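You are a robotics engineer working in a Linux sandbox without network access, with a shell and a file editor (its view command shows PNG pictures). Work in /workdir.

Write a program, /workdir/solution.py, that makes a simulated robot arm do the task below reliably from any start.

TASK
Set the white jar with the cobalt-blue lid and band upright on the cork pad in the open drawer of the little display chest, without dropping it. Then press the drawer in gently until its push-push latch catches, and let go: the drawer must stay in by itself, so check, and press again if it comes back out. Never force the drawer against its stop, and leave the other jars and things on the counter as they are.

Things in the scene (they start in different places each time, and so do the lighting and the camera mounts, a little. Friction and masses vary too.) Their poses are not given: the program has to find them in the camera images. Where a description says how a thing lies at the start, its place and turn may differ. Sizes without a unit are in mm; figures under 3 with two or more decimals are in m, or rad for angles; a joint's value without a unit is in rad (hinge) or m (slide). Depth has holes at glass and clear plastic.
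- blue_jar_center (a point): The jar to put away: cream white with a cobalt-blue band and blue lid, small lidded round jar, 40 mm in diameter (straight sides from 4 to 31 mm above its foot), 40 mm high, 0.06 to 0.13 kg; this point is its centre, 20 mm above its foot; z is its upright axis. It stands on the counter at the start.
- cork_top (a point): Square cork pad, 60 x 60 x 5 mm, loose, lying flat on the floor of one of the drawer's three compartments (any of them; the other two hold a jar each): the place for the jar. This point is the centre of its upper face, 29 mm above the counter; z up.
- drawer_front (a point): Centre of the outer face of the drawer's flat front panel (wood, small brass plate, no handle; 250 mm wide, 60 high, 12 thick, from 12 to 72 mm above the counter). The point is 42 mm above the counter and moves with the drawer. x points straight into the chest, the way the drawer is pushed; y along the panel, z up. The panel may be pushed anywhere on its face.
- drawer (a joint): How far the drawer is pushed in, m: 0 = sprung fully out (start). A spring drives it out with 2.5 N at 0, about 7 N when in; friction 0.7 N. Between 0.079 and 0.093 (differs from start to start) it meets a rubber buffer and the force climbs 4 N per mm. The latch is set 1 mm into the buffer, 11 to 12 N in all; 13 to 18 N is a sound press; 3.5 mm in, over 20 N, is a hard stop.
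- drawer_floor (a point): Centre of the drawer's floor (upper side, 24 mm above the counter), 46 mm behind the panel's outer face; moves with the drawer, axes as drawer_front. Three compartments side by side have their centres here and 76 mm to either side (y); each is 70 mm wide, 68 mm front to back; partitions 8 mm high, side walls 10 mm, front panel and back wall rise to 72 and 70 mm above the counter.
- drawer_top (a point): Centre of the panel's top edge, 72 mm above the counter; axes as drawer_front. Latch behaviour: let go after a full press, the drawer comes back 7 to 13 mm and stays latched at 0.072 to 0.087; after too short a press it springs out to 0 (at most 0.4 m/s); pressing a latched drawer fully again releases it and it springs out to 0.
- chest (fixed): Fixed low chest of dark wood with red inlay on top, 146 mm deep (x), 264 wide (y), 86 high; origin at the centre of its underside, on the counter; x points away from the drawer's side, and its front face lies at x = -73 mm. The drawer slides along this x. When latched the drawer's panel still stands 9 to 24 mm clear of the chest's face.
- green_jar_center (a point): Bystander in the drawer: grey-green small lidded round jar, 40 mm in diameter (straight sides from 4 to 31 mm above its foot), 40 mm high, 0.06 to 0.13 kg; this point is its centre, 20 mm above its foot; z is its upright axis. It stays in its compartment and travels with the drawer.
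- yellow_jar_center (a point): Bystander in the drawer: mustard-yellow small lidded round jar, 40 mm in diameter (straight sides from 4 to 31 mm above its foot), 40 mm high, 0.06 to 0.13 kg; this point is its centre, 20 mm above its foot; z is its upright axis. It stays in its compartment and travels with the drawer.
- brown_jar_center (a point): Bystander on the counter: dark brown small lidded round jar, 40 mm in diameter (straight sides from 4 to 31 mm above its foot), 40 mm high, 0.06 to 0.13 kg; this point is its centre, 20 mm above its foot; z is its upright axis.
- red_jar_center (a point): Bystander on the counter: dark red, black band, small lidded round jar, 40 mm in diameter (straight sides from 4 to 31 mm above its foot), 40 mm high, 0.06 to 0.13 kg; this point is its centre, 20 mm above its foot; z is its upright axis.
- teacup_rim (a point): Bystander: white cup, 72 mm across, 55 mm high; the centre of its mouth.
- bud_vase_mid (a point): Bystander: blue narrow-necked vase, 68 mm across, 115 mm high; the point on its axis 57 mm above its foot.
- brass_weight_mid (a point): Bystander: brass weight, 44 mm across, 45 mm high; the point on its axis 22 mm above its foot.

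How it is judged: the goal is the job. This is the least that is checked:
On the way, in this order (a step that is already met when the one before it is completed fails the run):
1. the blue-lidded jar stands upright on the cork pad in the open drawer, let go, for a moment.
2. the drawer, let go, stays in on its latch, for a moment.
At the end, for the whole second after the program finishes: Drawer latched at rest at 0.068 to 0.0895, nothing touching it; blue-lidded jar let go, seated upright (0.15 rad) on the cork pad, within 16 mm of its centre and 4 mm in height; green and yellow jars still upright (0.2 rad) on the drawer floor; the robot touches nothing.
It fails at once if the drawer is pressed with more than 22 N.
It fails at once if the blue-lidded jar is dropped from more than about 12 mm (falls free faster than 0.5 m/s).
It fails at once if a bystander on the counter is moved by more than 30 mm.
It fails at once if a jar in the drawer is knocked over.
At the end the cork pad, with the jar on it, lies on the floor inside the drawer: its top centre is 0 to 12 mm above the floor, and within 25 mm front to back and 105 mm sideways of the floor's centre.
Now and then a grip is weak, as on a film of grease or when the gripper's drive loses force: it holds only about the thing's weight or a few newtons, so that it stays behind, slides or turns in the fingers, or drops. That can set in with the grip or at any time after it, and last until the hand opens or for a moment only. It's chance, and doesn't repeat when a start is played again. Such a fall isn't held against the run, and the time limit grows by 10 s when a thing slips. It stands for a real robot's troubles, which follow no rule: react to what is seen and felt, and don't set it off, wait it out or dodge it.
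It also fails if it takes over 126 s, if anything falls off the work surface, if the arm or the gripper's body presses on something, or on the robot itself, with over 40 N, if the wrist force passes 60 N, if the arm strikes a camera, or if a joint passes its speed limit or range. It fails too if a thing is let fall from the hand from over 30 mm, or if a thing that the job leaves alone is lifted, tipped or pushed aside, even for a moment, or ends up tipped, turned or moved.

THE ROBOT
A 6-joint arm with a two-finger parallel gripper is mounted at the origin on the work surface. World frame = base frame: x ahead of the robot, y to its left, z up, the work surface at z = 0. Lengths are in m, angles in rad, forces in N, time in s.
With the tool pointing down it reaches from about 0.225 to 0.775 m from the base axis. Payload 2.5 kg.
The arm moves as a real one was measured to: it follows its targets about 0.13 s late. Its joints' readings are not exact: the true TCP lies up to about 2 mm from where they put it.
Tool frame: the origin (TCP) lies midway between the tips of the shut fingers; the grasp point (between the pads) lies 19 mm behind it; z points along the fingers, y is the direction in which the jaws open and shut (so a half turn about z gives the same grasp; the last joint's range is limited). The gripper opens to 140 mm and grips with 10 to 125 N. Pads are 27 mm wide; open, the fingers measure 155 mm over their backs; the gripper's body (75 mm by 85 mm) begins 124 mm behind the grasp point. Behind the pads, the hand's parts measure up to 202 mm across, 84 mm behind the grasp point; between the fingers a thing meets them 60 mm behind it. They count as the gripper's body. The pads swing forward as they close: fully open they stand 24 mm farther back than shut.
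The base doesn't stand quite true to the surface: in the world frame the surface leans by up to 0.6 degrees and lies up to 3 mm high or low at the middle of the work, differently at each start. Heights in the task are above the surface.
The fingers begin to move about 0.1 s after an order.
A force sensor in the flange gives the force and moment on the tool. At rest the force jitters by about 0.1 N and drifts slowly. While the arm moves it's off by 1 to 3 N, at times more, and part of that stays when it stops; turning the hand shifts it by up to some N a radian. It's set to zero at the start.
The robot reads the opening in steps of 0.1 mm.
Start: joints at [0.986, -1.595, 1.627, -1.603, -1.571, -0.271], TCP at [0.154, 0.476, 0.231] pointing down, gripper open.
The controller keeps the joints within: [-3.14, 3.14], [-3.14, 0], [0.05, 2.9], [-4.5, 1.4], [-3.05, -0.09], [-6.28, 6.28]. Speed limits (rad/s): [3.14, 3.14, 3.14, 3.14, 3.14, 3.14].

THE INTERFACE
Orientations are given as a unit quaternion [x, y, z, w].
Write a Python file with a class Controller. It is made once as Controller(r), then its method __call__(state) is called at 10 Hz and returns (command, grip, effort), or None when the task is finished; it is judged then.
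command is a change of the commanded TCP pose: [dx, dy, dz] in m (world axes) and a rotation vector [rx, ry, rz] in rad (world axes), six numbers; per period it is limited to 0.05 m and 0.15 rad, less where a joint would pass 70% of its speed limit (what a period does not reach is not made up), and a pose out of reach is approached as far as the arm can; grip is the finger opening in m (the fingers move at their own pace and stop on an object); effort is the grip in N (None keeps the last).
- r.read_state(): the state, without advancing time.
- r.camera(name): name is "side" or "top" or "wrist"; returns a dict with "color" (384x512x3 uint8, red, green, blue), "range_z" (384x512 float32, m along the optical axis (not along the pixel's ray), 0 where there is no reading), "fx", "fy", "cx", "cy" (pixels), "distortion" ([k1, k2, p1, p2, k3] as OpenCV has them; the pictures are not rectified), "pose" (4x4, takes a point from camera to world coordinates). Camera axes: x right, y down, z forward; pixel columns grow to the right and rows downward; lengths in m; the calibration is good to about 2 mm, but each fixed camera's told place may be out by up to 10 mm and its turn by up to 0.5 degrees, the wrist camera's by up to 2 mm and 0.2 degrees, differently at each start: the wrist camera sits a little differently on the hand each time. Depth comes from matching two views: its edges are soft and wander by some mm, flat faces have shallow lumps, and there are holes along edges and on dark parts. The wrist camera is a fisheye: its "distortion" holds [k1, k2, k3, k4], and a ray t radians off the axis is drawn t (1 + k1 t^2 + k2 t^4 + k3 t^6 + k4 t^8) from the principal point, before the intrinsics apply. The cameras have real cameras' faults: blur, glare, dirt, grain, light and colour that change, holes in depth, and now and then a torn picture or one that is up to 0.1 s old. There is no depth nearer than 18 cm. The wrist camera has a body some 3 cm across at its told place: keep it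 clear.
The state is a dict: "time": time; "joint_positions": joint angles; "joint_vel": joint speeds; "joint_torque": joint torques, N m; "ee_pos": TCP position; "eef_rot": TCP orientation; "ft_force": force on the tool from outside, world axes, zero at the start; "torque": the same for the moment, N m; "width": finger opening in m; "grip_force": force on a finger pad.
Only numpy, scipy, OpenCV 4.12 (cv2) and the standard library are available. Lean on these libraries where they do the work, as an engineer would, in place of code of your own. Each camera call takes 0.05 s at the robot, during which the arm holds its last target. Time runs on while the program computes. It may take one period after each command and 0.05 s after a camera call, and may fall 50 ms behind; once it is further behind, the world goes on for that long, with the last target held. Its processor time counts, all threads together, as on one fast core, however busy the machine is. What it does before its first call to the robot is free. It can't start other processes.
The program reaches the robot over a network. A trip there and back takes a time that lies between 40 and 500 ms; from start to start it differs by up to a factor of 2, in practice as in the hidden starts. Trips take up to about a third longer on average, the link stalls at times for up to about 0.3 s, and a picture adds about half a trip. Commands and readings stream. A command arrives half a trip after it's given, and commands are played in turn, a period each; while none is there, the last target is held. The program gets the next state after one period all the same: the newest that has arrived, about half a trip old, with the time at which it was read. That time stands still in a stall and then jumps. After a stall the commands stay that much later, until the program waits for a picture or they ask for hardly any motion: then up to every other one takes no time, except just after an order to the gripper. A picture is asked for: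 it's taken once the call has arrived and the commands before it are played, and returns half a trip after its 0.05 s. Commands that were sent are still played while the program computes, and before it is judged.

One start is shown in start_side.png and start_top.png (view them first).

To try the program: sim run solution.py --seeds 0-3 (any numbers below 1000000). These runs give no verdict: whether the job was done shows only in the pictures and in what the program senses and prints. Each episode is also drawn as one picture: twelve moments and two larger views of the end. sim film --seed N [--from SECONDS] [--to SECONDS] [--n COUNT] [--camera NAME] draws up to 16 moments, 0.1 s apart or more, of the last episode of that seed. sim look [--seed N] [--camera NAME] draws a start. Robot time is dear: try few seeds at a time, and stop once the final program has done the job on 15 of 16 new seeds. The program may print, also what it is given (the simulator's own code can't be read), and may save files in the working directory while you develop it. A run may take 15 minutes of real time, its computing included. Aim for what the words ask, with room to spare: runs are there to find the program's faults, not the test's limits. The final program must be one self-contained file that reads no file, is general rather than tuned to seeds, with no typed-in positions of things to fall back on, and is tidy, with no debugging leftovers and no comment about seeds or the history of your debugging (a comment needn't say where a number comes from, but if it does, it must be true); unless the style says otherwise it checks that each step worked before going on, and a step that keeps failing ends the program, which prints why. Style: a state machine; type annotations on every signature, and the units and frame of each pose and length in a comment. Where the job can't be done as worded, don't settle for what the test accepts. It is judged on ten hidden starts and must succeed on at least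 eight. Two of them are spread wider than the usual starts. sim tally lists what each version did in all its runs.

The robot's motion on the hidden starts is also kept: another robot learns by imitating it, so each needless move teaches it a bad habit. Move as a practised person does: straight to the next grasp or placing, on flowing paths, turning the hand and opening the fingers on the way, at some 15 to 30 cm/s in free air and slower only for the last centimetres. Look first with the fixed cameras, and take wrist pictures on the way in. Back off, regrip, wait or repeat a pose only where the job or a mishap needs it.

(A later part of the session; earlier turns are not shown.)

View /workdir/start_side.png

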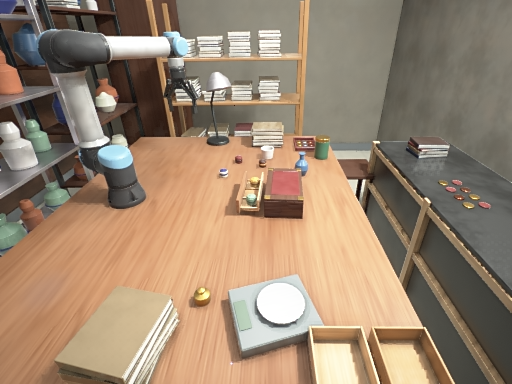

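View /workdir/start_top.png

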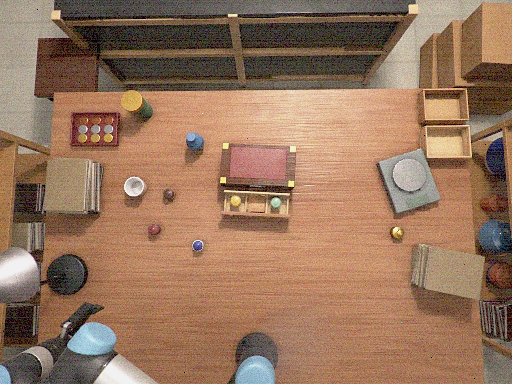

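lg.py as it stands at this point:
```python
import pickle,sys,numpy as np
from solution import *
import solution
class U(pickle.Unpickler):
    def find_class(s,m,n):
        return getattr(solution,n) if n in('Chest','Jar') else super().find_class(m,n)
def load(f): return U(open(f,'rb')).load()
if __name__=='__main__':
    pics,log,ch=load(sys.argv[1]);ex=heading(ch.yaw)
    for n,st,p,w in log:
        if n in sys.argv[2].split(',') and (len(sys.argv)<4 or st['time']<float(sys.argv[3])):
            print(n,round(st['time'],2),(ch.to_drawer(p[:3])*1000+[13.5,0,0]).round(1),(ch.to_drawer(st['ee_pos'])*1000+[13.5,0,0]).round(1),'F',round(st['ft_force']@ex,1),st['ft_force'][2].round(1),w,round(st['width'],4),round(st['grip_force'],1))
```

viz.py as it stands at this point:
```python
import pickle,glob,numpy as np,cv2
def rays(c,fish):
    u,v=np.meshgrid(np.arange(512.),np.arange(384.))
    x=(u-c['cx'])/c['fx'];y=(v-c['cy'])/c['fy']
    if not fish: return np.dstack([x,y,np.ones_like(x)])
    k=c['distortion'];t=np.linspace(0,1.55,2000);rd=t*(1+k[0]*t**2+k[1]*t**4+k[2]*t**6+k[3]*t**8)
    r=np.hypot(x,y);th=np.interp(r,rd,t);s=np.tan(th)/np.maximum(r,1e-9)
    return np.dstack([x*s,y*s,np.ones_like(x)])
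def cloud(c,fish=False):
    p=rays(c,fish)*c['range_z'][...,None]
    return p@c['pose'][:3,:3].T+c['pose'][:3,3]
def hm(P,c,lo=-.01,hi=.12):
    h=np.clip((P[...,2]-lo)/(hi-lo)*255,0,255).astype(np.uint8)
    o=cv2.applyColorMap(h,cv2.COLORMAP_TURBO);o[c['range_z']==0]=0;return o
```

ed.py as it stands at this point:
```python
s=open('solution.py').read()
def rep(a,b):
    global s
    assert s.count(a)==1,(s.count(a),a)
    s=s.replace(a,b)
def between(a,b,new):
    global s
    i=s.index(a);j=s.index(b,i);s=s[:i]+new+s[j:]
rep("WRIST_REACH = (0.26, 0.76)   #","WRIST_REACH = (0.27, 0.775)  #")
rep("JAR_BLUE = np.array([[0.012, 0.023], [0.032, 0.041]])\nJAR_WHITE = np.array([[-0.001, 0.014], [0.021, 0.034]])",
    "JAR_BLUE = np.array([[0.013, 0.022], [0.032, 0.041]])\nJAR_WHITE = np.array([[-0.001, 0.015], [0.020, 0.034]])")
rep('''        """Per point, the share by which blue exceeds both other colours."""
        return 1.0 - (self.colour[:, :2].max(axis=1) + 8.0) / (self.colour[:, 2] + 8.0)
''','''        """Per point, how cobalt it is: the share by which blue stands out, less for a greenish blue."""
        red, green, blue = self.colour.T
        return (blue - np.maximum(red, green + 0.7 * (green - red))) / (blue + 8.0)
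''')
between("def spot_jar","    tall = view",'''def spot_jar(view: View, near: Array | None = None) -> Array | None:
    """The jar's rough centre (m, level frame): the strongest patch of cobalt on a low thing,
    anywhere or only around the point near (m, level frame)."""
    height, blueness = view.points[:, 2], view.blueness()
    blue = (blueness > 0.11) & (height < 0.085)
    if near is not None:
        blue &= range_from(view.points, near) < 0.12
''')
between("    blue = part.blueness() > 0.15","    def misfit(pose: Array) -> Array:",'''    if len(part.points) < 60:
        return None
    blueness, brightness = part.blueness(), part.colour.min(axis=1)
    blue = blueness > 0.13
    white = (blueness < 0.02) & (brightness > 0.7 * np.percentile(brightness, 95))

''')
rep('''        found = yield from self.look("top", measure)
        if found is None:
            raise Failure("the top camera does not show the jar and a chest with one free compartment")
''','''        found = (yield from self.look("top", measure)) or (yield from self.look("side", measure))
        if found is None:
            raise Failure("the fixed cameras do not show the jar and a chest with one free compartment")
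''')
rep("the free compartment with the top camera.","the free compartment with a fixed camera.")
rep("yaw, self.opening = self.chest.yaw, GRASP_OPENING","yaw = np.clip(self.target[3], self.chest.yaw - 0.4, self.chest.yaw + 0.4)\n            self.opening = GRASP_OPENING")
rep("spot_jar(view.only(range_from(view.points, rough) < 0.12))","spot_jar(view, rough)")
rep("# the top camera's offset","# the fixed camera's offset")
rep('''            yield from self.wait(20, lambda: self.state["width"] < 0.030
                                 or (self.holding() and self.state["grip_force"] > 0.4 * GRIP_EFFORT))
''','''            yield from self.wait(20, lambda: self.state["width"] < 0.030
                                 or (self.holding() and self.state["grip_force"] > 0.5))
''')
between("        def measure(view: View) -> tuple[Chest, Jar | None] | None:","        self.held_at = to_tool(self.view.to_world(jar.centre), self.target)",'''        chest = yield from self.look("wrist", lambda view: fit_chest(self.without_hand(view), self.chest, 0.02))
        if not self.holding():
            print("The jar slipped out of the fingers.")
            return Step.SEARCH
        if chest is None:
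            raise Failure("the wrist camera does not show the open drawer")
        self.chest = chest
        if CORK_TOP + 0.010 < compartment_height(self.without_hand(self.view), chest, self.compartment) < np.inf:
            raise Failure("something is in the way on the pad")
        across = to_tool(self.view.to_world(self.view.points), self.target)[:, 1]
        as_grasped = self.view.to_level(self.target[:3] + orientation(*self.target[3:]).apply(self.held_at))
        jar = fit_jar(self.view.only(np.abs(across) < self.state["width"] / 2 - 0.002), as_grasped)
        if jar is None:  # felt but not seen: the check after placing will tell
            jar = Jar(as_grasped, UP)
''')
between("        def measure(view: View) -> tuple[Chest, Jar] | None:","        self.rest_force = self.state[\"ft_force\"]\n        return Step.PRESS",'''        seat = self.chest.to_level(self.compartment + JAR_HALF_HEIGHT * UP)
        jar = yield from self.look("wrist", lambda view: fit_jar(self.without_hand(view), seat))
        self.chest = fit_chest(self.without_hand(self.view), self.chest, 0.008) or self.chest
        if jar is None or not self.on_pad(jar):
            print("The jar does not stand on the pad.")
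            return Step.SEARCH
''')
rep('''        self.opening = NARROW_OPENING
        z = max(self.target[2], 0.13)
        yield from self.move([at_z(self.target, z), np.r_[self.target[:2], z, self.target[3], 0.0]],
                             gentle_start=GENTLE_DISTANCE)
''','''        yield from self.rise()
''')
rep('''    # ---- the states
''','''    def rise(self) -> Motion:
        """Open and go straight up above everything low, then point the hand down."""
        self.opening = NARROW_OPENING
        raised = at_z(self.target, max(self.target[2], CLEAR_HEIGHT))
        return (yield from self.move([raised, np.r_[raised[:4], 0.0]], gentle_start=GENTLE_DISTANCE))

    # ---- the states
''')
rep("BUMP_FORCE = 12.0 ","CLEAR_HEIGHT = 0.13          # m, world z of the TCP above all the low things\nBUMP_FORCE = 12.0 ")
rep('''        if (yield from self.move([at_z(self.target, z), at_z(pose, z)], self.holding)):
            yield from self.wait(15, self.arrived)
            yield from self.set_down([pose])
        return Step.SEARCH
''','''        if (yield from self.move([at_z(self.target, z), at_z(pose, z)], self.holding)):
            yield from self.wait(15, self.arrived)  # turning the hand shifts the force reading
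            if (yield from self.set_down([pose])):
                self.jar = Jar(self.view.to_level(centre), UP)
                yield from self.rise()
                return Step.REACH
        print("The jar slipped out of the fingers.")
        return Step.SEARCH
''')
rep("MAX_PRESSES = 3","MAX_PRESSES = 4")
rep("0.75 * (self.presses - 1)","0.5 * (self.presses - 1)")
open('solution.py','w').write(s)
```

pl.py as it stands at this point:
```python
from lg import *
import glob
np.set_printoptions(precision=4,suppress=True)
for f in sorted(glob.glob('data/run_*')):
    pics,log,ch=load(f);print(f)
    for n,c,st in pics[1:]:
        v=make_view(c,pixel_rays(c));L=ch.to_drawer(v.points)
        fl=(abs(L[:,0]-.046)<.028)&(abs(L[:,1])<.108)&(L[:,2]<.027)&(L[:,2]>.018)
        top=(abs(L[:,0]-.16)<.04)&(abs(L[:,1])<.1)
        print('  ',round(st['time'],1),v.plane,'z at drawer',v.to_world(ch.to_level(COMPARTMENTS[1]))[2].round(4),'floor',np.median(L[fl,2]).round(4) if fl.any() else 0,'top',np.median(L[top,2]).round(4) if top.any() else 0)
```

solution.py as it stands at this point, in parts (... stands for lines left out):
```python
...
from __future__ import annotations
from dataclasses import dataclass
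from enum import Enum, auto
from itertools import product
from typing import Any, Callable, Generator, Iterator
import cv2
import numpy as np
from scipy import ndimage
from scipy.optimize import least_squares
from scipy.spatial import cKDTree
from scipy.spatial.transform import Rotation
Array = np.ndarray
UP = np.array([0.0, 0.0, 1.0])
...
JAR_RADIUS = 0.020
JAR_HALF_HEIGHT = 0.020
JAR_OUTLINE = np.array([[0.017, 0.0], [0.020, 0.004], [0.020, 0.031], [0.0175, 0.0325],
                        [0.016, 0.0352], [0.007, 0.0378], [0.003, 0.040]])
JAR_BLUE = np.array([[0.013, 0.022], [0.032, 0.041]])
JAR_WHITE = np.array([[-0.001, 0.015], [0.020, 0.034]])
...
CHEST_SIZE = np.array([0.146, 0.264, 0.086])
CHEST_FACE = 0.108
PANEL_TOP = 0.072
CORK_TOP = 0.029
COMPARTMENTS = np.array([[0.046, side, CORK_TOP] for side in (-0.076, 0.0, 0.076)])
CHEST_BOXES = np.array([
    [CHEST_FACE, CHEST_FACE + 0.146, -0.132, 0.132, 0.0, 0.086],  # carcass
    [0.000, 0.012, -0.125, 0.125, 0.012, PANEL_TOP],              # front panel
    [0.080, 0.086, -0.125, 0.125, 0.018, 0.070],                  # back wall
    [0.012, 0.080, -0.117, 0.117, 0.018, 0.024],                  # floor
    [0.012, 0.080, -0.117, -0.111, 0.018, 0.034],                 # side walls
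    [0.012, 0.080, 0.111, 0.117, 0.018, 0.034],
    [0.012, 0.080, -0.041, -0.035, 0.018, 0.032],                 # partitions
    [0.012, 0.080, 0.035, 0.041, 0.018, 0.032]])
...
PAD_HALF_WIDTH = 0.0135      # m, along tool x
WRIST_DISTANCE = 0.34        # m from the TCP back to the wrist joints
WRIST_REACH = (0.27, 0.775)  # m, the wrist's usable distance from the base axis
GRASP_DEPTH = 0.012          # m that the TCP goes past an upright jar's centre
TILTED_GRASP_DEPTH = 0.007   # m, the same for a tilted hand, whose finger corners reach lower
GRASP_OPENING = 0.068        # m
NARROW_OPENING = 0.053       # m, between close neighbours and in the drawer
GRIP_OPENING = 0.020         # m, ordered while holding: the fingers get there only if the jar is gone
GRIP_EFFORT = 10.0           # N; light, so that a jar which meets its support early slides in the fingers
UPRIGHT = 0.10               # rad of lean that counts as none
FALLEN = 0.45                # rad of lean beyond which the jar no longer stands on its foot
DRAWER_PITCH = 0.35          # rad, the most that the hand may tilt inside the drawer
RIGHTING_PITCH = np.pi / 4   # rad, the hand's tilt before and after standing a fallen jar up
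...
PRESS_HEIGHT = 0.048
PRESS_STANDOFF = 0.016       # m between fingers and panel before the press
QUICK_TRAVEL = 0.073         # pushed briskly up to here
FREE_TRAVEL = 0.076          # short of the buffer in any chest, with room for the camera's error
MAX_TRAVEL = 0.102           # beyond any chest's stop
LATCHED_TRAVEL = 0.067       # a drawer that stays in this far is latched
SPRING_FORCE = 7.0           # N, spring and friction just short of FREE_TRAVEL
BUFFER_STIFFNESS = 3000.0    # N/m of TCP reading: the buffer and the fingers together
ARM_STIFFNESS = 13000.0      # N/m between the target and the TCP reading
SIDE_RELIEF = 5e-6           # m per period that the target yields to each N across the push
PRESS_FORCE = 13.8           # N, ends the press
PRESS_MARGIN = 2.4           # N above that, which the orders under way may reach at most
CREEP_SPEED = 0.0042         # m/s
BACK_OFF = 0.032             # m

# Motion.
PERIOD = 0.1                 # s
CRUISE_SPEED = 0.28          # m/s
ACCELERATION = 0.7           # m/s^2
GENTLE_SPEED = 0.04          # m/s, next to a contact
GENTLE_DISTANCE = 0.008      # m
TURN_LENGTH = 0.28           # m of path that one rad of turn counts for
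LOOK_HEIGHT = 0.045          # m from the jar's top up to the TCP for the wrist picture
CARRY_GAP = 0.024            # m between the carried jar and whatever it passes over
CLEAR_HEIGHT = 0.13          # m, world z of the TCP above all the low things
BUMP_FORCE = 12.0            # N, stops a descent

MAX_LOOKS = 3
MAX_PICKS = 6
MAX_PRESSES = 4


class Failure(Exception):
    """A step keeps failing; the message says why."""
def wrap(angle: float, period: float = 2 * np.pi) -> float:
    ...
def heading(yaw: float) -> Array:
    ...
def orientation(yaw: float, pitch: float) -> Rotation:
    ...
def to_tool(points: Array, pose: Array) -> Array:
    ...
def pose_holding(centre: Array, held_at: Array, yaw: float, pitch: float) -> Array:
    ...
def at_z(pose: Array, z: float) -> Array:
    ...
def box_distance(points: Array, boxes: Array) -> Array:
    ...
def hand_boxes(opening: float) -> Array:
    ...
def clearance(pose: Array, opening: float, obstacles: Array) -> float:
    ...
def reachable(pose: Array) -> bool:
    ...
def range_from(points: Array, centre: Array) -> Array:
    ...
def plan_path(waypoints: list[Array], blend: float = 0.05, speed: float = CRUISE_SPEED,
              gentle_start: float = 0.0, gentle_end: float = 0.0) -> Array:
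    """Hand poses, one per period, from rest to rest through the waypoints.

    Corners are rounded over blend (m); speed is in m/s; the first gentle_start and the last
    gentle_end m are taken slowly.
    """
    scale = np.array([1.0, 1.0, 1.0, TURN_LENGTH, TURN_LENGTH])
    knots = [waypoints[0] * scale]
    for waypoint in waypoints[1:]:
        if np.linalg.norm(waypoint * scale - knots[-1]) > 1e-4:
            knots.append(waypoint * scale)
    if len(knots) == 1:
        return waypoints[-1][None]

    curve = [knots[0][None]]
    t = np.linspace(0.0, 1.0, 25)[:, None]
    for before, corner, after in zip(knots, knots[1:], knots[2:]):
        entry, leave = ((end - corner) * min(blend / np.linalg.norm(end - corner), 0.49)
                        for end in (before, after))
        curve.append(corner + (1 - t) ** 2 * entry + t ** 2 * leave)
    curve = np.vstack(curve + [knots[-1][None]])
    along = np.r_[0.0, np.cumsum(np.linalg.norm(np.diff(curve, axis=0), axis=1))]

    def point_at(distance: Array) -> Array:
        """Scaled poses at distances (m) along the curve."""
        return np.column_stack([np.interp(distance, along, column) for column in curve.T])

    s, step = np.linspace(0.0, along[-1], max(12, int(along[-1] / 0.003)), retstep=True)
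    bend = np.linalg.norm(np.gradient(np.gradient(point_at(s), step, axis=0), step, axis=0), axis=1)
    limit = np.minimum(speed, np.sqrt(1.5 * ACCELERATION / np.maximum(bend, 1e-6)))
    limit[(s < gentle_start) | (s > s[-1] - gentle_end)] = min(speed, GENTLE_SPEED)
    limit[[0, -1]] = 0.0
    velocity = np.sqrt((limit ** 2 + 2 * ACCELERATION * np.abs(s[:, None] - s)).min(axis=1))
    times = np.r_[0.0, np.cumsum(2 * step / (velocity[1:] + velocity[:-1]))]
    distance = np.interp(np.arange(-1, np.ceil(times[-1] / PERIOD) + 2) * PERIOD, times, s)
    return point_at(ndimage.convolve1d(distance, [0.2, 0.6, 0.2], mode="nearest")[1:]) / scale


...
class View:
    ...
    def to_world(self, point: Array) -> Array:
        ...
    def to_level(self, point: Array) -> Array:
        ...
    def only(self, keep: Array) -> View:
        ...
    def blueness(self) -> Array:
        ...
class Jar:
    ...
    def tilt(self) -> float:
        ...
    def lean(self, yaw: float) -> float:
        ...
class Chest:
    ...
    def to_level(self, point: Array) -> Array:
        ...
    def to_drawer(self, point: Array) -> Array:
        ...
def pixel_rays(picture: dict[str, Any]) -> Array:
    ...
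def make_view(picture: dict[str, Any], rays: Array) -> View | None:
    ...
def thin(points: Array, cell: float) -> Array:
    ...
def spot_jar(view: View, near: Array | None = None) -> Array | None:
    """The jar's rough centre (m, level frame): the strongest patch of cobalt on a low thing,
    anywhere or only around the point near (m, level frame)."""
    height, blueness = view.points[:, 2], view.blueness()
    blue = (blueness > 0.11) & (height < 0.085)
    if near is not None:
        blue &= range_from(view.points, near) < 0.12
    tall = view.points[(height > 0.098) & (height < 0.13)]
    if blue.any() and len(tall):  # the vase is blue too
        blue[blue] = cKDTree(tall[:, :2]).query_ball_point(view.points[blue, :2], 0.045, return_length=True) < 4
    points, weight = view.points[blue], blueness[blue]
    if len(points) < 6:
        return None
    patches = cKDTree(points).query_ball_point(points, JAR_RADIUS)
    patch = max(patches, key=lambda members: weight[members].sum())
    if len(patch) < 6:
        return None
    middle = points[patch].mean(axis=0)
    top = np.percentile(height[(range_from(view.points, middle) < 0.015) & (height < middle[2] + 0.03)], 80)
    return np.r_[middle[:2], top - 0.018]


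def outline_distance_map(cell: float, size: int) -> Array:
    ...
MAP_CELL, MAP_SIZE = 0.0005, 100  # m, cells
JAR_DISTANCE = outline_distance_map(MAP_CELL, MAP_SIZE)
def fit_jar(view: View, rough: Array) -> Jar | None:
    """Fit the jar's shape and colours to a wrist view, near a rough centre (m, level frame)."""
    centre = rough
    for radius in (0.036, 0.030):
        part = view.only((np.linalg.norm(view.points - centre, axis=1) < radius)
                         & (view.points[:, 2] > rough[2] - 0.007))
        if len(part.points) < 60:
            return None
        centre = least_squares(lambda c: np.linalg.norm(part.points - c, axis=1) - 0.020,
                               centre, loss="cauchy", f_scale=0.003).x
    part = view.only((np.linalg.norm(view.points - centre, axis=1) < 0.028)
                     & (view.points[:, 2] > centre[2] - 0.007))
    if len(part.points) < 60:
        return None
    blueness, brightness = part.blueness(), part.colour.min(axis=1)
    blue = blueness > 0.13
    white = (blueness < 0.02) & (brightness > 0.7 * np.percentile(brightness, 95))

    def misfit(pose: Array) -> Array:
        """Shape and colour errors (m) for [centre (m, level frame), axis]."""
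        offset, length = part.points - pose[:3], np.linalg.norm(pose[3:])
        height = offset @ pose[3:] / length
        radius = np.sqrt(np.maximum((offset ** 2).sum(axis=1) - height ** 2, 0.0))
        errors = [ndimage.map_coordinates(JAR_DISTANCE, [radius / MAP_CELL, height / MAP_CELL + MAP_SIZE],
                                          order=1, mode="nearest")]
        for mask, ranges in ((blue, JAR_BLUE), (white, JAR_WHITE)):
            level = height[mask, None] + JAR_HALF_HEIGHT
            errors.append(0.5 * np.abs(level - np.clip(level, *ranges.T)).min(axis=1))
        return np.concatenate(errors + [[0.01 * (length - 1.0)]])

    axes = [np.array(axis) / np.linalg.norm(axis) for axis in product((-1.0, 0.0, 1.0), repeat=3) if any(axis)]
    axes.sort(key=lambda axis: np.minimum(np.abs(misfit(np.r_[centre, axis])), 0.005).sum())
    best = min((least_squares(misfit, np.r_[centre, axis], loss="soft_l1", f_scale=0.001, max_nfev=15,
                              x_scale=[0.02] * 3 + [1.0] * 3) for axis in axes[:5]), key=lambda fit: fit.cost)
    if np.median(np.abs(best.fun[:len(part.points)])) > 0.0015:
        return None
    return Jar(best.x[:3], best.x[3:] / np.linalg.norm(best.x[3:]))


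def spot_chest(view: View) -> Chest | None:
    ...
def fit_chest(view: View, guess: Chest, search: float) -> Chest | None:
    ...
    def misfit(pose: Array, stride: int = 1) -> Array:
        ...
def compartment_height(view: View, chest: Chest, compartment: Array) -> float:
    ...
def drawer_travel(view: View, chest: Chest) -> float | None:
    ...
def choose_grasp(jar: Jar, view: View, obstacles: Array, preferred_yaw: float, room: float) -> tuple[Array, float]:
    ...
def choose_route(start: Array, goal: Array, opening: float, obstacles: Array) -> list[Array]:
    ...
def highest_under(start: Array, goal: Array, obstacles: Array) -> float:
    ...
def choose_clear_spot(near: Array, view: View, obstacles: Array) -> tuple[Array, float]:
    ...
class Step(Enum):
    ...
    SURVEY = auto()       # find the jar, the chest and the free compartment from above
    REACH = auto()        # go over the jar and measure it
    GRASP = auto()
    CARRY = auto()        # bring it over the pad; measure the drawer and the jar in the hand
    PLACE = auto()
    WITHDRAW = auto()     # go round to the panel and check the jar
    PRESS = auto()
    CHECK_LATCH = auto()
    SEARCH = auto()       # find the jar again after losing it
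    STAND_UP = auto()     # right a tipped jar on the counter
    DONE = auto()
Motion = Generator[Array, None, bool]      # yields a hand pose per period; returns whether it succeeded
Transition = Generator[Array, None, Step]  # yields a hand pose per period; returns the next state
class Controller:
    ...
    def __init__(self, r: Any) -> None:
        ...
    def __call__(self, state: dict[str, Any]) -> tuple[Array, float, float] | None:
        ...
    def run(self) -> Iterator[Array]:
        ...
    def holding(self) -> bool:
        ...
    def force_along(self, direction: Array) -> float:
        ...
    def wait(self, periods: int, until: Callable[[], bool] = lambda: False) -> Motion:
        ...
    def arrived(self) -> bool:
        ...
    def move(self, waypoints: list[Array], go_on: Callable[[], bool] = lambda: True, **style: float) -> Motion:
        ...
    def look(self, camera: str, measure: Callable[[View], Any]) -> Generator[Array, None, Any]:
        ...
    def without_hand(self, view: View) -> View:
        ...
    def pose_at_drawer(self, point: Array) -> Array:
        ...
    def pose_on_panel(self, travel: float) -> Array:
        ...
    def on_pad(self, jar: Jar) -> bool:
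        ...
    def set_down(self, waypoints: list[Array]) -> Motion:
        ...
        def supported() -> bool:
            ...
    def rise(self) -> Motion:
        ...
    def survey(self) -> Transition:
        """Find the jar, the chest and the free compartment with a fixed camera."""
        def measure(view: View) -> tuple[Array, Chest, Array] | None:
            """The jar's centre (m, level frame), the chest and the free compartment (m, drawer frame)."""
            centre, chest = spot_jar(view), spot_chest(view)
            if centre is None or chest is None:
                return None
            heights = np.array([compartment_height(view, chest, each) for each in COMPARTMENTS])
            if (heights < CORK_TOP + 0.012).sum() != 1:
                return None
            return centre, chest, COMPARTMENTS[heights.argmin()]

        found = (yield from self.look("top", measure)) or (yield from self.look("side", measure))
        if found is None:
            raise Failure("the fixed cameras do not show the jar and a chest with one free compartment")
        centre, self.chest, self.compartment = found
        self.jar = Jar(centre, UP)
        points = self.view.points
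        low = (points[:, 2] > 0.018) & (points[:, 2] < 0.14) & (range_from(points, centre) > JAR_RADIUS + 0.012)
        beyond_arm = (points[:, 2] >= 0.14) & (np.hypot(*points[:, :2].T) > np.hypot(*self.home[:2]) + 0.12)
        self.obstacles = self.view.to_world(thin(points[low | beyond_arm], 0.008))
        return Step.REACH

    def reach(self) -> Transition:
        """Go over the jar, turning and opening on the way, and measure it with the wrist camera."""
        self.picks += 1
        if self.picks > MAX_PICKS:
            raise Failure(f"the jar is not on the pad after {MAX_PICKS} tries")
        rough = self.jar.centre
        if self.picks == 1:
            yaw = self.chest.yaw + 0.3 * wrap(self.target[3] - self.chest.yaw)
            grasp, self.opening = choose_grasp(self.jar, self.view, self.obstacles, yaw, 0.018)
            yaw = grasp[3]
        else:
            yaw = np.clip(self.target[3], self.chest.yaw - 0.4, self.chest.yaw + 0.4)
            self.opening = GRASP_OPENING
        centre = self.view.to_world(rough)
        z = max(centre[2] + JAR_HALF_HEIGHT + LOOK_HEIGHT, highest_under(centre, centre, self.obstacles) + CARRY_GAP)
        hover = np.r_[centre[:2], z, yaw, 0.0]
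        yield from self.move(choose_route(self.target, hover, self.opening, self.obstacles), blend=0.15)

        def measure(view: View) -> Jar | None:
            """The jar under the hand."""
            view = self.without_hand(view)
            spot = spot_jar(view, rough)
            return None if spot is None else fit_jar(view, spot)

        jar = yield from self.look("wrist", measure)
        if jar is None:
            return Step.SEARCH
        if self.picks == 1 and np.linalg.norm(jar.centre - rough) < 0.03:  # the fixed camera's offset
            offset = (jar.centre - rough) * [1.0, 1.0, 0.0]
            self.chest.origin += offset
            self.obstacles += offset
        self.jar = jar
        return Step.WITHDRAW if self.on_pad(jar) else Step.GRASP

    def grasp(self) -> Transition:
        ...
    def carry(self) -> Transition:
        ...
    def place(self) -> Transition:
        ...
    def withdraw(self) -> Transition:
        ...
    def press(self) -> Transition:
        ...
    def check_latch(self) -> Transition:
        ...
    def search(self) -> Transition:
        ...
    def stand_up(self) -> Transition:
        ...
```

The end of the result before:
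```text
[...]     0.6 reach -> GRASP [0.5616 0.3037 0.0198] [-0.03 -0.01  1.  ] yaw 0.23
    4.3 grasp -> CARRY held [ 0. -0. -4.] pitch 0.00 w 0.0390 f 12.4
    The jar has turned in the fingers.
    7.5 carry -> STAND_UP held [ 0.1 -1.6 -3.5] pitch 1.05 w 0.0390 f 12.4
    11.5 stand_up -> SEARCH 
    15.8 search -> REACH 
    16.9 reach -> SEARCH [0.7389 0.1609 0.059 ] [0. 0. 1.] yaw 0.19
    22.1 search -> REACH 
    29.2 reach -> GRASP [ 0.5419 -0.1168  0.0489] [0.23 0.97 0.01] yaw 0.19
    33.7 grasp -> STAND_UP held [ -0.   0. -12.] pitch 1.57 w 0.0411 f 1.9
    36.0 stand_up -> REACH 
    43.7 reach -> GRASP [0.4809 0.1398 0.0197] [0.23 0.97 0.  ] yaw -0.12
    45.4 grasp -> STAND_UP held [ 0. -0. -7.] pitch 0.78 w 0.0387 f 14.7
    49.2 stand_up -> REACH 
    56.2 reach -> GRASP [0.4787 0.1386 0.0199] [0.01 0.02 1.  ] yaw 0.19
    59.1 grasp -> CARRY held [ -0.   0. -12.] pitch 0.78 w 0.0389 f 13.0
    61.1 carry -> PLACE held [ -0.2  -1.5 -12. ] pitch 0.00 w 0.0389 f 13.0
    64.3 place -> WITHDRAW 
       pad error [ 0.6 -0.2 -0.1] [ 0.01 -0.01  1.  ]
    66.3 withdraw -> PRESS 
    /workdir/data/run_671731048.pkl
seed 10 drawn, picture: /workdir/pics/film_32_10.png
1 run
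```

```bash
cd /workdir; cat > v3.py <<'E'
from lg import *
import viz
pics,log,ch=load('data/run_671731048.pkl');rows=[]
for k,sl in((0,np.s_[150:250,130:300]),(3,np.s_[120:220,160:330])):
    n,c,st=pics[k];P=viz.cloud(c,k>0)
    rows.append(cv2.resize(np.hstack([c['color'][sl][...,::-1],viz.hm(P,c)[sl]]),None,fx=4.5,fy=4.5,interpolation=cv2.INTER_NEAREST))
cv2.imwrite('m.png',np.vstack(rows))
for k in (3,4,5,6,7,8,9):
    n,c,st=pics[k];v=make_view(c,pixel_rays(c));m=(np.linalg.norm(v.points-[.542,-.117,.049],axis=1)<.03)
    vs=range_from(v.points,np.array([.75,.17]))<.06
    print(n,st['time'],st['ee_pos'].round(2),m.sum(),(v.blueness()[m]>.11).sum(),'vase',vs.sum(),(v.blueness()[vs]>.11).sum(),(v.points[vs,2]>.098).sum(),(v.points[vs,2]>.08).sum())
print([(n,round(st['time'],1),st['joint_vel'].round(1)) for n,st,p,w in load('data/run_997272742.pkl')[1] if abs(st['joint_vel']).max()>1.6])
E
python3 v3.py
```

View /workdir/m.png

```text
wrist 16.95 [ 0.54 -0.14  0.13] 288 97 vase 410 376 1 54
wrist 20.4 [0.74 0.16 0.14] 0 0 vase 523 394 232 246
wrist 21.2583 [0.74 0.16 0.14] 0 0 vase 545 423 243 258
wrist 22.05 [0.74 0.16 0.14] 0 0 vase 514 399 231 246
wrist 23.2333 [0.74 0.16 0.14] 0 0 vase 529 405 226 243
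wrist 24.0917 [0.74 0.16 0.14] 0 0 vase 489 380 210 227
wrist 24.9583 [0.74 0.16 0.14] 0 0 vase 517 394 222 237
[('grasp', 5.4, array([-0.1, -0.3,  1. , -1.7,  0.1, -0. ])), ('grasp', 5.5, array([-0.1, -0.2,  1. , -1.8,  0.1, -0. ])), ('grasp', 5.6, array([-0.1, -0. ,  1. , -1.9,  0.1, -0. ])), ('grasp', 5.7, array([-0.1,  0.2,  0.9, -2. ,  0.1,  0. ])), ('grasp', 5.8, array([-0.1,  0.4,  0.8, -2.1,  0.1,  0. ])), ('grasp', 5.9, array([-0.1,  0.7,  0.6, -2.2,  0.1,  0. ])), ('grasp', 6.0, array([-0.1,  0.8,  0.4, -2. ,  0.1,  0. ])), ('grasp', 6.1, array([-0.1,  0.8,  0.3, -1.7,  0.1,  0. ]))]
```

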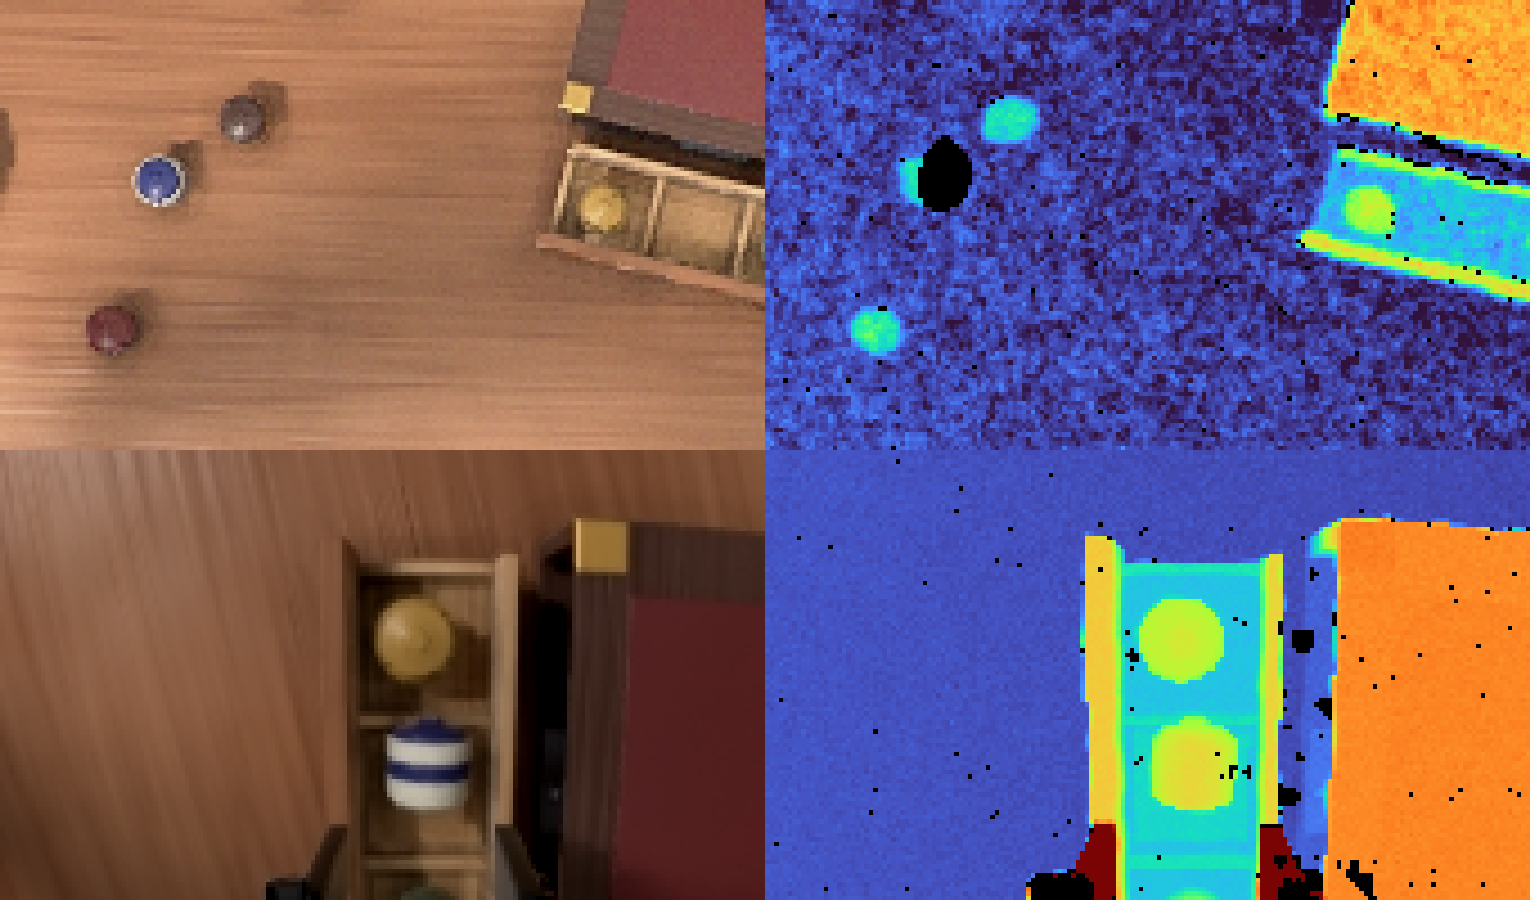

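```bash
cd /workdir; cat > holes.py <<'E'
import numpy as np
from scipy import ndimage as ndi
class Controller:
    def __init__(s,r): s.r=r
    def __call__(s,st):
        for i in range(3):
            d=s.r.camera('top')['range_z'][100:280,100:420];L,n=ndi.label(d==0)
            print([(int((L==k).sum()),np.round(ndi.center_of_mass(L==k)).tolist()) for k in range(1,n+1) if (L==k).sum()>25])
E
sim run holes.py --seeds 10
```

```text
seed 10: ran (3.79 s)
  peaks (forces smoothed over 0.04 s; joint_speed as a share of its limit): {'wrist_N': 0.02, 'joint_speed': 0.0}
  printed:
    [(153, [89.0, 69.0])]
    [(40, [9.0, 86.0]), (42, [160.0, 192.0]), (27, [172.0, 219.0])]
    [(38, [79.0, 171.0])]
1 run
```

```bash
cd /workdir; cat > ed.py <<'E'
s=open('solution.py').read()
def rep(a,b):
    global s
    assert s.count(a)==1,(s.count(a),a)
    s=s.replace(a,b)
rep('''(yield from self.look("top", measure)) or (yield from self.look("side", measure))''','''yield from self.look("top", measure)''')
rep("the fixed cameras do not show","the top camera does not show")
rep("with a fixed camera.","with the top camera.")
rep("# the fixed camera's offset","# the top camera's offset")
rep("MAX_LOOKS = 3","MAX_LOOKS = 4")
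rep('''    blue = (blueness > 0.11) & (height < 0.085)
    if near is not None:
        blue &= range_from(view.points, near) < 0.12
    tall = view.points[(height > 0.098) & (height < 0.13)]
''','''    blue = blueness > 0.11
    tall = view.points[(height > np.where(blue, 0.078, 0.098)) & (height < 0.13)]
    blue &= height < 0.078
    if near is not None:
        blue &= range_from(view.points, near) < 0.12
''')
rep('''    if len(part.points) < 60:
        return None
    blueness''','''    if len(part.points) < 130:  # too much of it is hidden, or lost in a hole of the depth
        return None
    blueness''')
rep("TURN_LENGTH = 0.28           # m of path that one rad of turn counts for","TURN_LENGTH = (0.28, 0.45)   # m of path that one rad of yaw, and of pitch, counts for")
rep("1.0, TURN_LENGTH, TURN_LENGTH]","1.0, *TURN_LENGTH]")
open('solution.py','w').write(s)
E
python3 ed.py; cat > off3.py <<'E'
from lg import *
import glob,solution
np.set_printoptions(precision=3,suppress=True)
def wh(c,st):
    v=make_view(c,pixel_rays(c));x=Rotation.from_quat(st['eef_rot']).apply([1,0,0]);p=np.r_[st['ee_pos'],np.arctan2(x[1],x[0]),0]
    return v.only(box_distance(to_tool(v.to_world(v.points),p),hand_boxes(st['width']))>.012)
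_l=solution.least_squares;cnt=[]
def ls(f,x,**k):
    if len(x)==6: cnt.append(len(f.__closure__[[i for i,n in enumerate(f.__code__.co_freevars) if n=='part'][0]].cell_contents.points))
    return _l(f,x,**k)
solution.least_squares=ls
for f in sorted(glob.glob('data/run_*')):
    pics,log,ch=load(f);o=[]
    for n,c,st in pics:
        if n!='wrist': continue
        if .035<st['width']<.045: continue
        v=wh(c,st);s=spot_jar(v);cnt.clear()
        j=None if s is None else fit_jar(v,s)
        o.append('-' if s is None else f"{s[0]:.2f},{s[1]:.2f}:{cnt[0] if cnt else 0}{'' if j else '!'}")
    print(f[9:13],' '.join(o))
E
python3 off3.py; sed -n 400,760p solution.py
```

```text
1144 0.43,0.44:243 0.52,-0.12:469 0.70,0.21:0!
1979 0.50,0.34:237 0.48,-0.13:211 0.48,-0.13:213 0.48,-0.13:238 0.47,-0.14:438
2563 0.46,0.31:236 0.26,0.28:253 0.46,-0.09:461
3276 0.46,0.19:243 0.45,0.17:152 0.45,0.17:256 0.57,0.01:450
3553 0.58,0.32:241 0.49,-0.32:459 -
4053 0.50,0.25:232 0.50,0.24:186 0.50,0.25:250 0.56,-0.18:440 0.75,0.10:130
4264 0.43,0.44:242 0.52,-0.13:460
5427 0.44,0.32:237 0.55,-0.18:229 0.55,-0.18:224 0.55,-0.18:246 0.55,-0.18:451
5672 0.51,0.20:260 0.49,-0.07:449 -
5787 0.46,0.31:226 0.46,-0.09:448 -
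5930 0.49,0.27:253 0.47,0.03:189 0.47,0.03:182 0.47,0.03:239 0.47,-0.14:458
6089 0.56,0.30:252 0.55,0.11:172 0.55,0.12:248 0.46,0.20:191 0.46,0.21:243 0.54,-0.14:446 0.73,0.16:221
6230 0.43,0.44:242 0.52,-0.13:465
6429 0.42,0.15:248 0.42,0.15:0! 0.42,0.16:254 0.56,-0.10:466 0.61,-0.11:370 0.69,0.16:440
6717 0.56,0.30:252 0.54,-0.11:250 - - - - - - 0.54,-0.11:261 0.48,0.14:266 0.48,0.14:218 0.54,-0.14:467
6790 0.43,0.45:258 0.51,-0.13:215 0.51,-0.13:219 0.51,-0.13:257 0.51,-0.13:429
6898 0.47,0.20:235 0.58,-0.51:149! 0.47,0.18:236 0.38,0.24:170 0.37,0.24:245 0.52,-0.03:419
7283 0.54,0.32:245 0.50,0.19:148 0.50,0.19:236 0.45,-0.23:438 -
8767 0.50,0.38:249 0.58,-0.03:454 -
8798 0.55,0.27:254 0.51,-0.18:450 0.76,0.14:0!
9873 0.46,0.31:229 0.46,-0.09:443
9972 0.55,0.27:239 0.53,-0.18:248 0.53,-0.18:280 0.39,0.00:255 0.38,0.00:241 0.51,-0.18:455
    if best is None:
        return None
    middle, yaw = best
    sides = [Chest(middle - (CHEST_FACE + CHEST_SIZE[0] / 2) * heading(turn), wrap(turn))
             for turn in (yaw, yaw + np.pi)]
    return max(sides, key=lambda side: (box_distance(side.to_drawer(view.points), CHEST_BOXES[1:3]) < 0.008).sum())


def fit_chest(view: View, guess: Chest, search: float) -> Chest | None:
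    """Fit the chest with its drawer open to a view, within search (m) of a guess."""
    local = guess.to_drawer(view.points)
    near = (box_distance(local, CHEST_BOXES) < search + 0.006) & (local[:, 2] > 0.02) & (local[:, 2] < 0.09)
    near &= (local[:, 2] < 0.08) | (np.abs(local[:, 1]) > 0.11) | (local[:, 0] < CHEST_FACE + 0.02)
    points = view.points[near][::near.sum() // 1500 + 1]
    if len(points) < 300:
        return None

    def misfit(pose: Array, stride: int = 1) -> Array:
        """Distances (m) of the points from the model at [x, y (m, level frame), yaw (rad)]."""
        return box_distance(Chest(np.r_[pose[:2], 0.0], pose[2]).to_drawer(points[::stride]), CHEST_BOXES)

    pose = np.r_[guess.origin[:2], guess.yaw]
    for direction in (guess.yaw, guess.yaw + np.pi / 2):
        trials = [pose + shift * heading(direction) for shift in np.arange(-search, search, 0.002)]
        pose = min(trials, key=lambda trial: np.minimum(np.abs(misfit(trial, 2)), 0.005).sum())
    fit = least_squares(misfit, pose, loss="cauchy", f_scale=0.0015, x_scale=[1.0, 1.0, 8.0], max_nfev=15)
    if (np.abs(fit.fun) < 0.004).mean() < 0.55:
        return None
    return Chest(np.r_[fit.x[:2], 0.0], float(fit.x[2]))


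def compartment_height(view: View, chest: Chest, compartment: Array) -> float:
    """The height (m) of what fills a compartment (m, drawer frame); infinite if it is hidden."""
    local = chest.to_drawer(view.points)
    inside = (np.abs(local[:, :2] - compartment[:2]).max(axis=1) < 0.025) & (local[:, 2] < PANEL_TOP)
    return float(np.percentile(local[inside, 2], 65)) if inside.sum() >= 20 else np.inf


def drawer_travel(view: View, chest: Chest) -> float | None:
    """How far the drawer is pushed in (m), from the outer edge of its panel's top."""
    x, y, height = chest.to_drawer(view.points).T
    edge = ((np.abs(height - PANEL_TOP) < 0.003) & (np.abs(y) > 0.04) & (np.abs(y) < 0.11)
            & (x > -0.01) & (x < CHEST_FACE))
    return float(np.percentile(x[edge], 5)) if edge.sum() >= 40 else None


# ---------------------------------------------------------------- planning

def choose_grasp(jar: Jar, view: View, obstacles: Array, preferred_yaw: float, room: float) -> tuple[Array, float]:
    """The hand pose and the opening (m) for taking the jar, turning no more than it takes to keep
    room (m) from obstacles (m, world frame).

    A fallen jar is best taken across its body with the hand tilted toward its lid, ready to be stood up.
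    """
    centre = view.to_world(jar.centre)
    distance = range_from(obstacles, centre)
    obstacles = obstacles[(distance > JAR_RADIUS + 0.008) & (distance < 0.3) & (obstacles[:, 2] > centre[2] - 0.006)]
    options = [(preferred_yaw + turn, 0.0, -0.003 * abs(turn)) for turn in np.radians(np.arange(-90, 90, 6))]
    if jar.tilt > FALLEN:
        along = preferred_yaw + wrap(np.arctan2(jar.axis[1], jar.axis[0]) - preferred_yaw, np.pi)
        options += [(along, 0.0, 0.5 * room), (along, -np.sign(jar.lean(along)) * RIGHTING_PITCH, room)]
    best, best_score = None, -np.inf
    for (yaw, pitch, merit), opening in product(options, (GRASP_OPENING, NARROW_OPENING)):
        pose = pose_holding(centre, -UP * (TILTED_GRASP_DEPTH if pitch else GRASP_DEPTH), yaw, pitch)
        gap = clearance(pose, opening, obstacles)
        score = min(gap, room) + merit - 0.002 * (opening == NARROW_OPENING)
        if reachable(pose) and gap > 0.001 and score > best_score:
            best, best_score = (pose, opening), score
    if best is None:
        raise Failure("the jar is out of reach or leaves no room for the fingers")
    return best


def choose_route(start: Array, goal: Array, opening: float, obstacles: Array) -> list[Array]:
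    """Hand poses from start to goal: straight, or bowed up and toward the base to pass obstacles widely."""
    middle = (start + goal) / 2
    away = np.r_[-middle[:2] / np.hypot(*middle[:2]), 0.5, 0.0, 0.0]
    wanted = min(0.045, *(clearance(end, opening, obstacles) - 0.005 for end in (start, goal)))
    for bow in (0.0, 0.04, 0.08, 0.12):
        via = middle + bow * away
        poses = np.vstack([np.linspace(start, via, 5)[1:], np.linspace(via, goal, 5)[1:-1]])
        if all(clearance(pose, opening, obstacles) > wanted for pose in poses):
            break
    return [via, goal]


def highest_under(start: Array, goal: Array, obstacles: Array) -> float:
    """World z (m) of the highest low obstacle that a jar passes between two world points (m)."""
    track = cKDTree(np.linspace(start[:2], goal[:2], 60))
    under = (track.query(obstacles[:, :2])[0] < 0.045) & (obstacles[:, 2] < 0.2)
    return float(obstacles[under, 2].max(initial=0.0))


def choose_clear_spot(near: Array, view: View, obstacles: Array) -> tuple[Array, float]:
    """A jar centre on the bare counter (m, world frame) close to a hand pose, and a yaw (rad) at
    which the hand can tilt both ways there."""
    options = [(view.to_world(radius * heading(bearing) + JAR_HALF_HEIGHT * UP), near[3] + turn)
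               for radius in (0.38, 0.44, 0.50) for bearing in np.radians(np.arange(-40, 50, 8))
               for turn in np.radians(np.arange(-90, 90, 30))]
    options.sort(key=lambda option: np.linalg.norm(option[0][:2] - near[:2]) + 0.1 * abs(option[1] - near[3]))
    for centre, yaw in options:
        poses = [pose_holding(centre, np.zeros(3), yaw, pitch) for pitch in (-RIGHTING_PITCH, 0.0, RIGHTING_PITCH)]
        if range_from(obstacles, centre).min() > 0.075 and all(
                reachable(pose) and clearance(pose, GRASP_OPENING, obstacles) > 0.03 for pose in poses):
            return centre, yaw
    raise Failure("there is no clear spot on the counter to stand the jar up")


# ---------------------------------------------------------------- the state machine

class Step(Enum):
    """The states of the job."""
    SURVEY = auto()       # find the jar, the chest and the free compartment from above
    REACH = auto()        # go over the jar and measure it
    GRASP = auto()
    CARRY = auto()        # bring it over the pad; measure the drawer and the jar in the hand
    PLACE = auto()
    WITHDRAW = auto()     # go round to the panel and check the jar
    PRESS = auto()
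    CHECK_LATCH = auto()
    SEARCH = auto()       # find the jar again after losing it
    STAND_UP = auto()     # right a tipped jar on the counter
    DONE = auto()


Motion = Generator[Array, None, bool]      # yields a hand pose per period; returns whether it succeeded
Transition = Generator[Array, None, Step]  # yields a hand pose per period; returns the next state


class Controller:
    """Runs the state machine, one hand pose per period."""

    def __init__(self, r: Any) -> None:
        self.robot = r
        self.state: dict[str, Any] = r.read_state()
        tool_x = Rotation.from_quat(self.state["eef_rot"]).apply([1.0, 0.0, 0.0])
        self.home = np.r_[self.state["ee_pos"], np.arctan2(tool_x[1], tool_x[0]), 0.0]  # hand pose
        self.target = self.home.copy()             # the hand pose ordered last
        self.opening = float(self.state["width"])  # m, as ordered
        self.rays: dict[str, Array] = {}           # per camera, camera frame
        self.view: View                            # the latest picture
        self.obstacles: Array                      # m, world frame
        self.chest: Chest
        self.compartment: Array                    # m, drawer frame: the middle of the pad's top
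        self.jar: Jar                              # where it was seen last
        self.grasp_pose: Array                     # hand pose
        self.held_at: Array                        # m, tool frame: the held jar's centre
        self.righting_pitch = 0.0                  # rad: the hand's pitch at which the held jar is upright
        self.rest_force = np.zeros(3)              # N, world axes: the reading while nothing is touched
        self.picks = 0
        self.presses = 0
        self.poses = self.run()

    def __call__(self, state: dict[str, Any]) -> tuple[Array, float, float] | None:
        """The pose change (m and rad, world axes), the opening (m) and the effort (N); None at the end."""
        self.state = state
        pose = next(self.poses, None)
        if pose is None:
            return None
        turn = orientation(*pose[3:]) * orientation(*self.target[3:]).inv()
        command = np.r_[pose[:3] - self.target[:3], turn.as_rotvec()]
        self.target = pose
        return command, self.opening, GRIP_EFFORT

    def run(self) -> Iterator[Array]:
        """Go from state to state until the job is done or a step keeps failing."""
        handlers = {Step.SURVEY: self.survey, Step.REACH: self.reach, Step.GRASP: self.grasp,
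                    Step.CARRY: self.carry, Step.PLACE: self.place, Step.WITHDRAW: self.withdraw,
                    Step.PRESS: self.press, Step.CHECK_LATCH: self.check_latch,
                    Step.SEARCH: self.search, Step.STAND_UP: self.stand_up}
        step = Step.SURVEY
        try:
            while step is not Step.DONE:
                step = yield from handlers[step]()
            print("Done: the jar is on the pad and the drawer is latched.")
        except Failure as failure:
            print(f"Giving up in {step.name}: {failure}.")

    # ---- sensing and moving

    def holding(self) -> bool:
        """Whether the fingers are held apart by the jar."""
        return 0.032 < self.state["width"] < 0.050

    def force_along(self, direction: Array) -> float:
        """The contact force (N) on the hand along a unit vector, world axes."""
        return float((self.state["ft_force"] - self.rest_force) @ direction)

    def wait(self, periods: int, until: Callable[[], bool] = lambda: False) -> Motion:
        """Hold still for some periods, or until a condition is met."""
        for _ in range(periods):
            if until():
                return True
            yield self.target
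        return until()

    def arrived(self) -> bool:
        """Whether the readings show the hand at its target."""
        return bool(np.linalg.norm(self.state["ee_pos"] - self.target[:3]) < 0.0002)

    def move(self, waypoints: list[Array], go_on: Callable[[], bool] = lambda: True, **style: float) -> Motion:
        """Flow through hand poses (style as for plan_path); brake and fail if go_on turns false."""
        previous = self.target
        for pose in plan_path([self.target] + waypoints, **style):
            if not go_on():
                stride = self.target - previous
                for share in (0.6, 0.25):
                    yield self.target + share * stride
                return False
            previous = self.target
            yield pose
        return True

    def look(self, camera: str, measure: Callable[[View], Any]) -> Generator[Array, None, Any]:
        """Take pictures until measure gets something other than None from one."""
        if camera == "wrist":
            yield from self.wait(2)  # the arm lags its target, and a picture can be a little old
        for _ in range(MAX_LOOKS):
            picture = self.robot.camera(camera)
            self.state = self.robot.read_state()
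            if camera not in self.rays:
                self.rays[camera] = pixel_rays(picture)
            view = make_view(picture, self.rays[camera])
            if view is not None:
                self.view = view
                result = measure(view)
                if result is not None:
                    return result
        return None

    def without_hand(self, view: View) -> View:
        """The view less the hand and what it holds."""
        local = to_tool(view.to_world(view.points), self.target)
        return view.only(box_distance(local, hand_boxes(self.state["width"])) > 0.012)

    def pose_at_drawer(self, point: Array) -> Array:
        """The upright hand pose, square to the drawer, with the TCP at a point (m, drawer frame)."""
        return np.r_[self.view.to_world(self.chest.to_level(point)), self.chest.yaw, 0.0]

    def pose_on_panel(self, travel: float) -> Array:
        """The hand pose at which the side of the shut fingers holds the drawer at a travel (m)."""
        return self.pose_at_drawer(np.array([travel - PAD_HALF_WIDTH, 0.0, PRESS_HEIGHT]))

    def on_pad(self, jar: Jar) -> bool:
        """Whether the jar stands upright and wholly on the pad."""
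        error = self.chest.to_drawer(jar.centre) - self.compartment - JAR_HALF_HEIGHT * UP
        return jar.tilt < UPRIGHT and np.hypot(*error[:2]) < 0.007 and abs(error[2]) < 0.004

    def set_down(self, waypoints: list[Array]) -> Motion:
        """Lower the jar through hand poses, feel for the support under the last one and let go.

        Fails if the jar leaves the fingers first.
        """
        def supported() -> bool:
            """Whether something carries the jar, or it is gone."""
            return self.force_along(UP) > 2.5 or not self.holding()

        self.rest_force = self.state["ft_force"]
        if (yield from self.move(waypoints, lambda: self.holding() and self.force_along(UP) < BUMP_FORCE,
                                 blend=0.03, gentle_end=GENTLE_DISTANCE)):
            for _ in range(6):
                yield from self.wait(15, lambda: supported() or self.arrived())
                if supported():
                    break
                yield at_z(self.target, self.target[2] - 0.0008)
        if not self.holding():
            return False
        self.opening = NARROW_OPENING
        yield from self.wait(3)
        return True

    def rise(self) -> Motion:
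        """Open and go straight up above everything low, then point the hand down."""
        self.opening = NARROW_OPENING
        raised = at_z(self.target, max(self.target[2], CLEAR_HEIGHT))
        return (yield from self.move([raised, np.r_[raised[:4], 0.0]], gentle_start=GENTLE_DISTANCE))

    # ---- the states

    def survey(self) -> Transition:
        """Find the jar, the chest and the free compartment with the top camera."""
        def measure(view: View) -> tuple[Array, Chest, Array] | None:
            """The jar's centre (m, level frame), the chest and the free compartment (m, drawer frame)."""
            centre, chest = spot_jar(view), spot_chest(view)
            if centre is None or chest is None:
                return None
            heights = np.array([compartment_height(view, chest, each) for each in COMPARTMENTS])
            if (heights < CORK_TOP + 0.012).sum() != 1:
                return None
            return centre, chest, COMPARTMENTS[heights.argmin()]

        found = yield from self.look("top", measure)
        if found is None:
            raise Failure("the top camera does not show the jar and a chest with one free compartment")
        centre, self.chest, self.compartment = found
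        self.jar = Jar(centre, UP)
        points = self.view.points
        low = (points[:, 2] > 0.018) & (points[:, 2] < 0.14) & (range_from(points, centre) > JAR_RADIUS + 0.012)
        beyond_arm = (points[:, 2] >= 0.14) & (np.hypot(*points[:, :2].T) > np.hypot(*self.home[:2]) + 0.12)
        self.obstacles = self.view.to_world(thin(points[low | beyond_arm], 0.008))
        return Step.REACH

    def reach(self) -> Transition:
        """Go over the jar, turning and opening on the way, and measure it with the wrist camera."""
        self.picks += 1
        if self.picks > MAX_PICKS:
            raise Failure(f"the jar is not on the pad after {MAX_PICKS} tries")
        rough = self.jar.centre
        if self.picks == 1:
            yaw = self.chest.yaw + 0.3 * wrap(self.target[3] - self.chest.yaw)
            grasp, self.opening = choose_grasp(self.jar, self.view, self.obstacles, yaw, 0.018)
            yaw = grasp[3]
        else:
            yaw = np.clip(self.target[3], self.chest.yaw - 0.4, self.chest.yaw + 0.4)
            self.opening = GRASP_OPENING
        centre = self.view.to_world(rough)
        z = max(centre[2] + JAR_HALF_HEIGHT + LOOK_HEIGHT, highest_under(centre, centre, self.obstacles) + CARRY_GAP)
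        hover = np.r_[centre[:2], z, yaw, 0.0]
        yield from self.move(choose_route(self.target, hover, self.opening, self.obstacles), blend=0.15)

        def measure(view: View) -> Jar | None:
            """The jar under the hand."""
            view = self.without_hand(view)
            spot = spot_jar(view, rough)
            return None if spot is None else fit_jar(view, spot)

        jar = yield from self.look("wrist", measure)
        if jar is None:
            return Step.SEARCH
        if self.picks == 1 and np.linalg.norm(jar.centre - rough) < 0.03:  # the top camera's offset
            offset = (jar.centre - rough) * [1.0, 1.0, 0.0]
            self.chest.origin += offset
            self.obstacles += offset
        self.jar = jar
        return Step.WITHDRAW if self.on_pad(jar) else Step.GRASP

    def grasp(self) -> Transition:
        """Go down around the jar and close on it."""
        around = self.view.to_world(thin(self.without_hand(self.view).points, 0.004))
        pose, self.opening = choose_grasp(self.jar, self.view, around, self.target[3], 0.008)
        self.rest_force = self.state["ft_force"]
        above = at_z(pose, min(self.target[2], pose[2] + 0.055))
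        if (yield from self.move([above, pose], lambda: self.force_along(UP) < BUMP_FORCE,
                                 blend=0.015, gentle_end=GENTLE_DISTANCE)):
            self.opening = GRIP_OPENING
            yield from self.wait(20, lambda: self.state["width"] < 0.030
                                 or (self.holding() and self.state["grip_force"] > 0.5))
            if self.holding():
                self.held_at = to_tool(self.view.to_world(self.jar.centre), pose)
                if self.jar.tilt < FALLEN:
                    return Step.CARRY
                by_its_ends = abs(self.jar.axis @ heading(pose[3] + np.pi / 2)) > 0.2
                self.righting_pitch = np.pi / 2 if by_its_ends else pose[4] + self.jar.lean(pose[3])
                return Step.STAND_UP
        print("The grasp missed.")
        return Step.SEARCH

    def carry(self) -> Transition:
        """Carry the jar over the pad, then measure the drawer and the jar in the hand."""
        over_pad = self.pose_at_drawer(self.compartment * [1.0, 1.0, 0.0] + PANEL_TOP * UP)
        z = (max(over_pad[2], highest_under(self.target, over_pad, self.obstacles))
```

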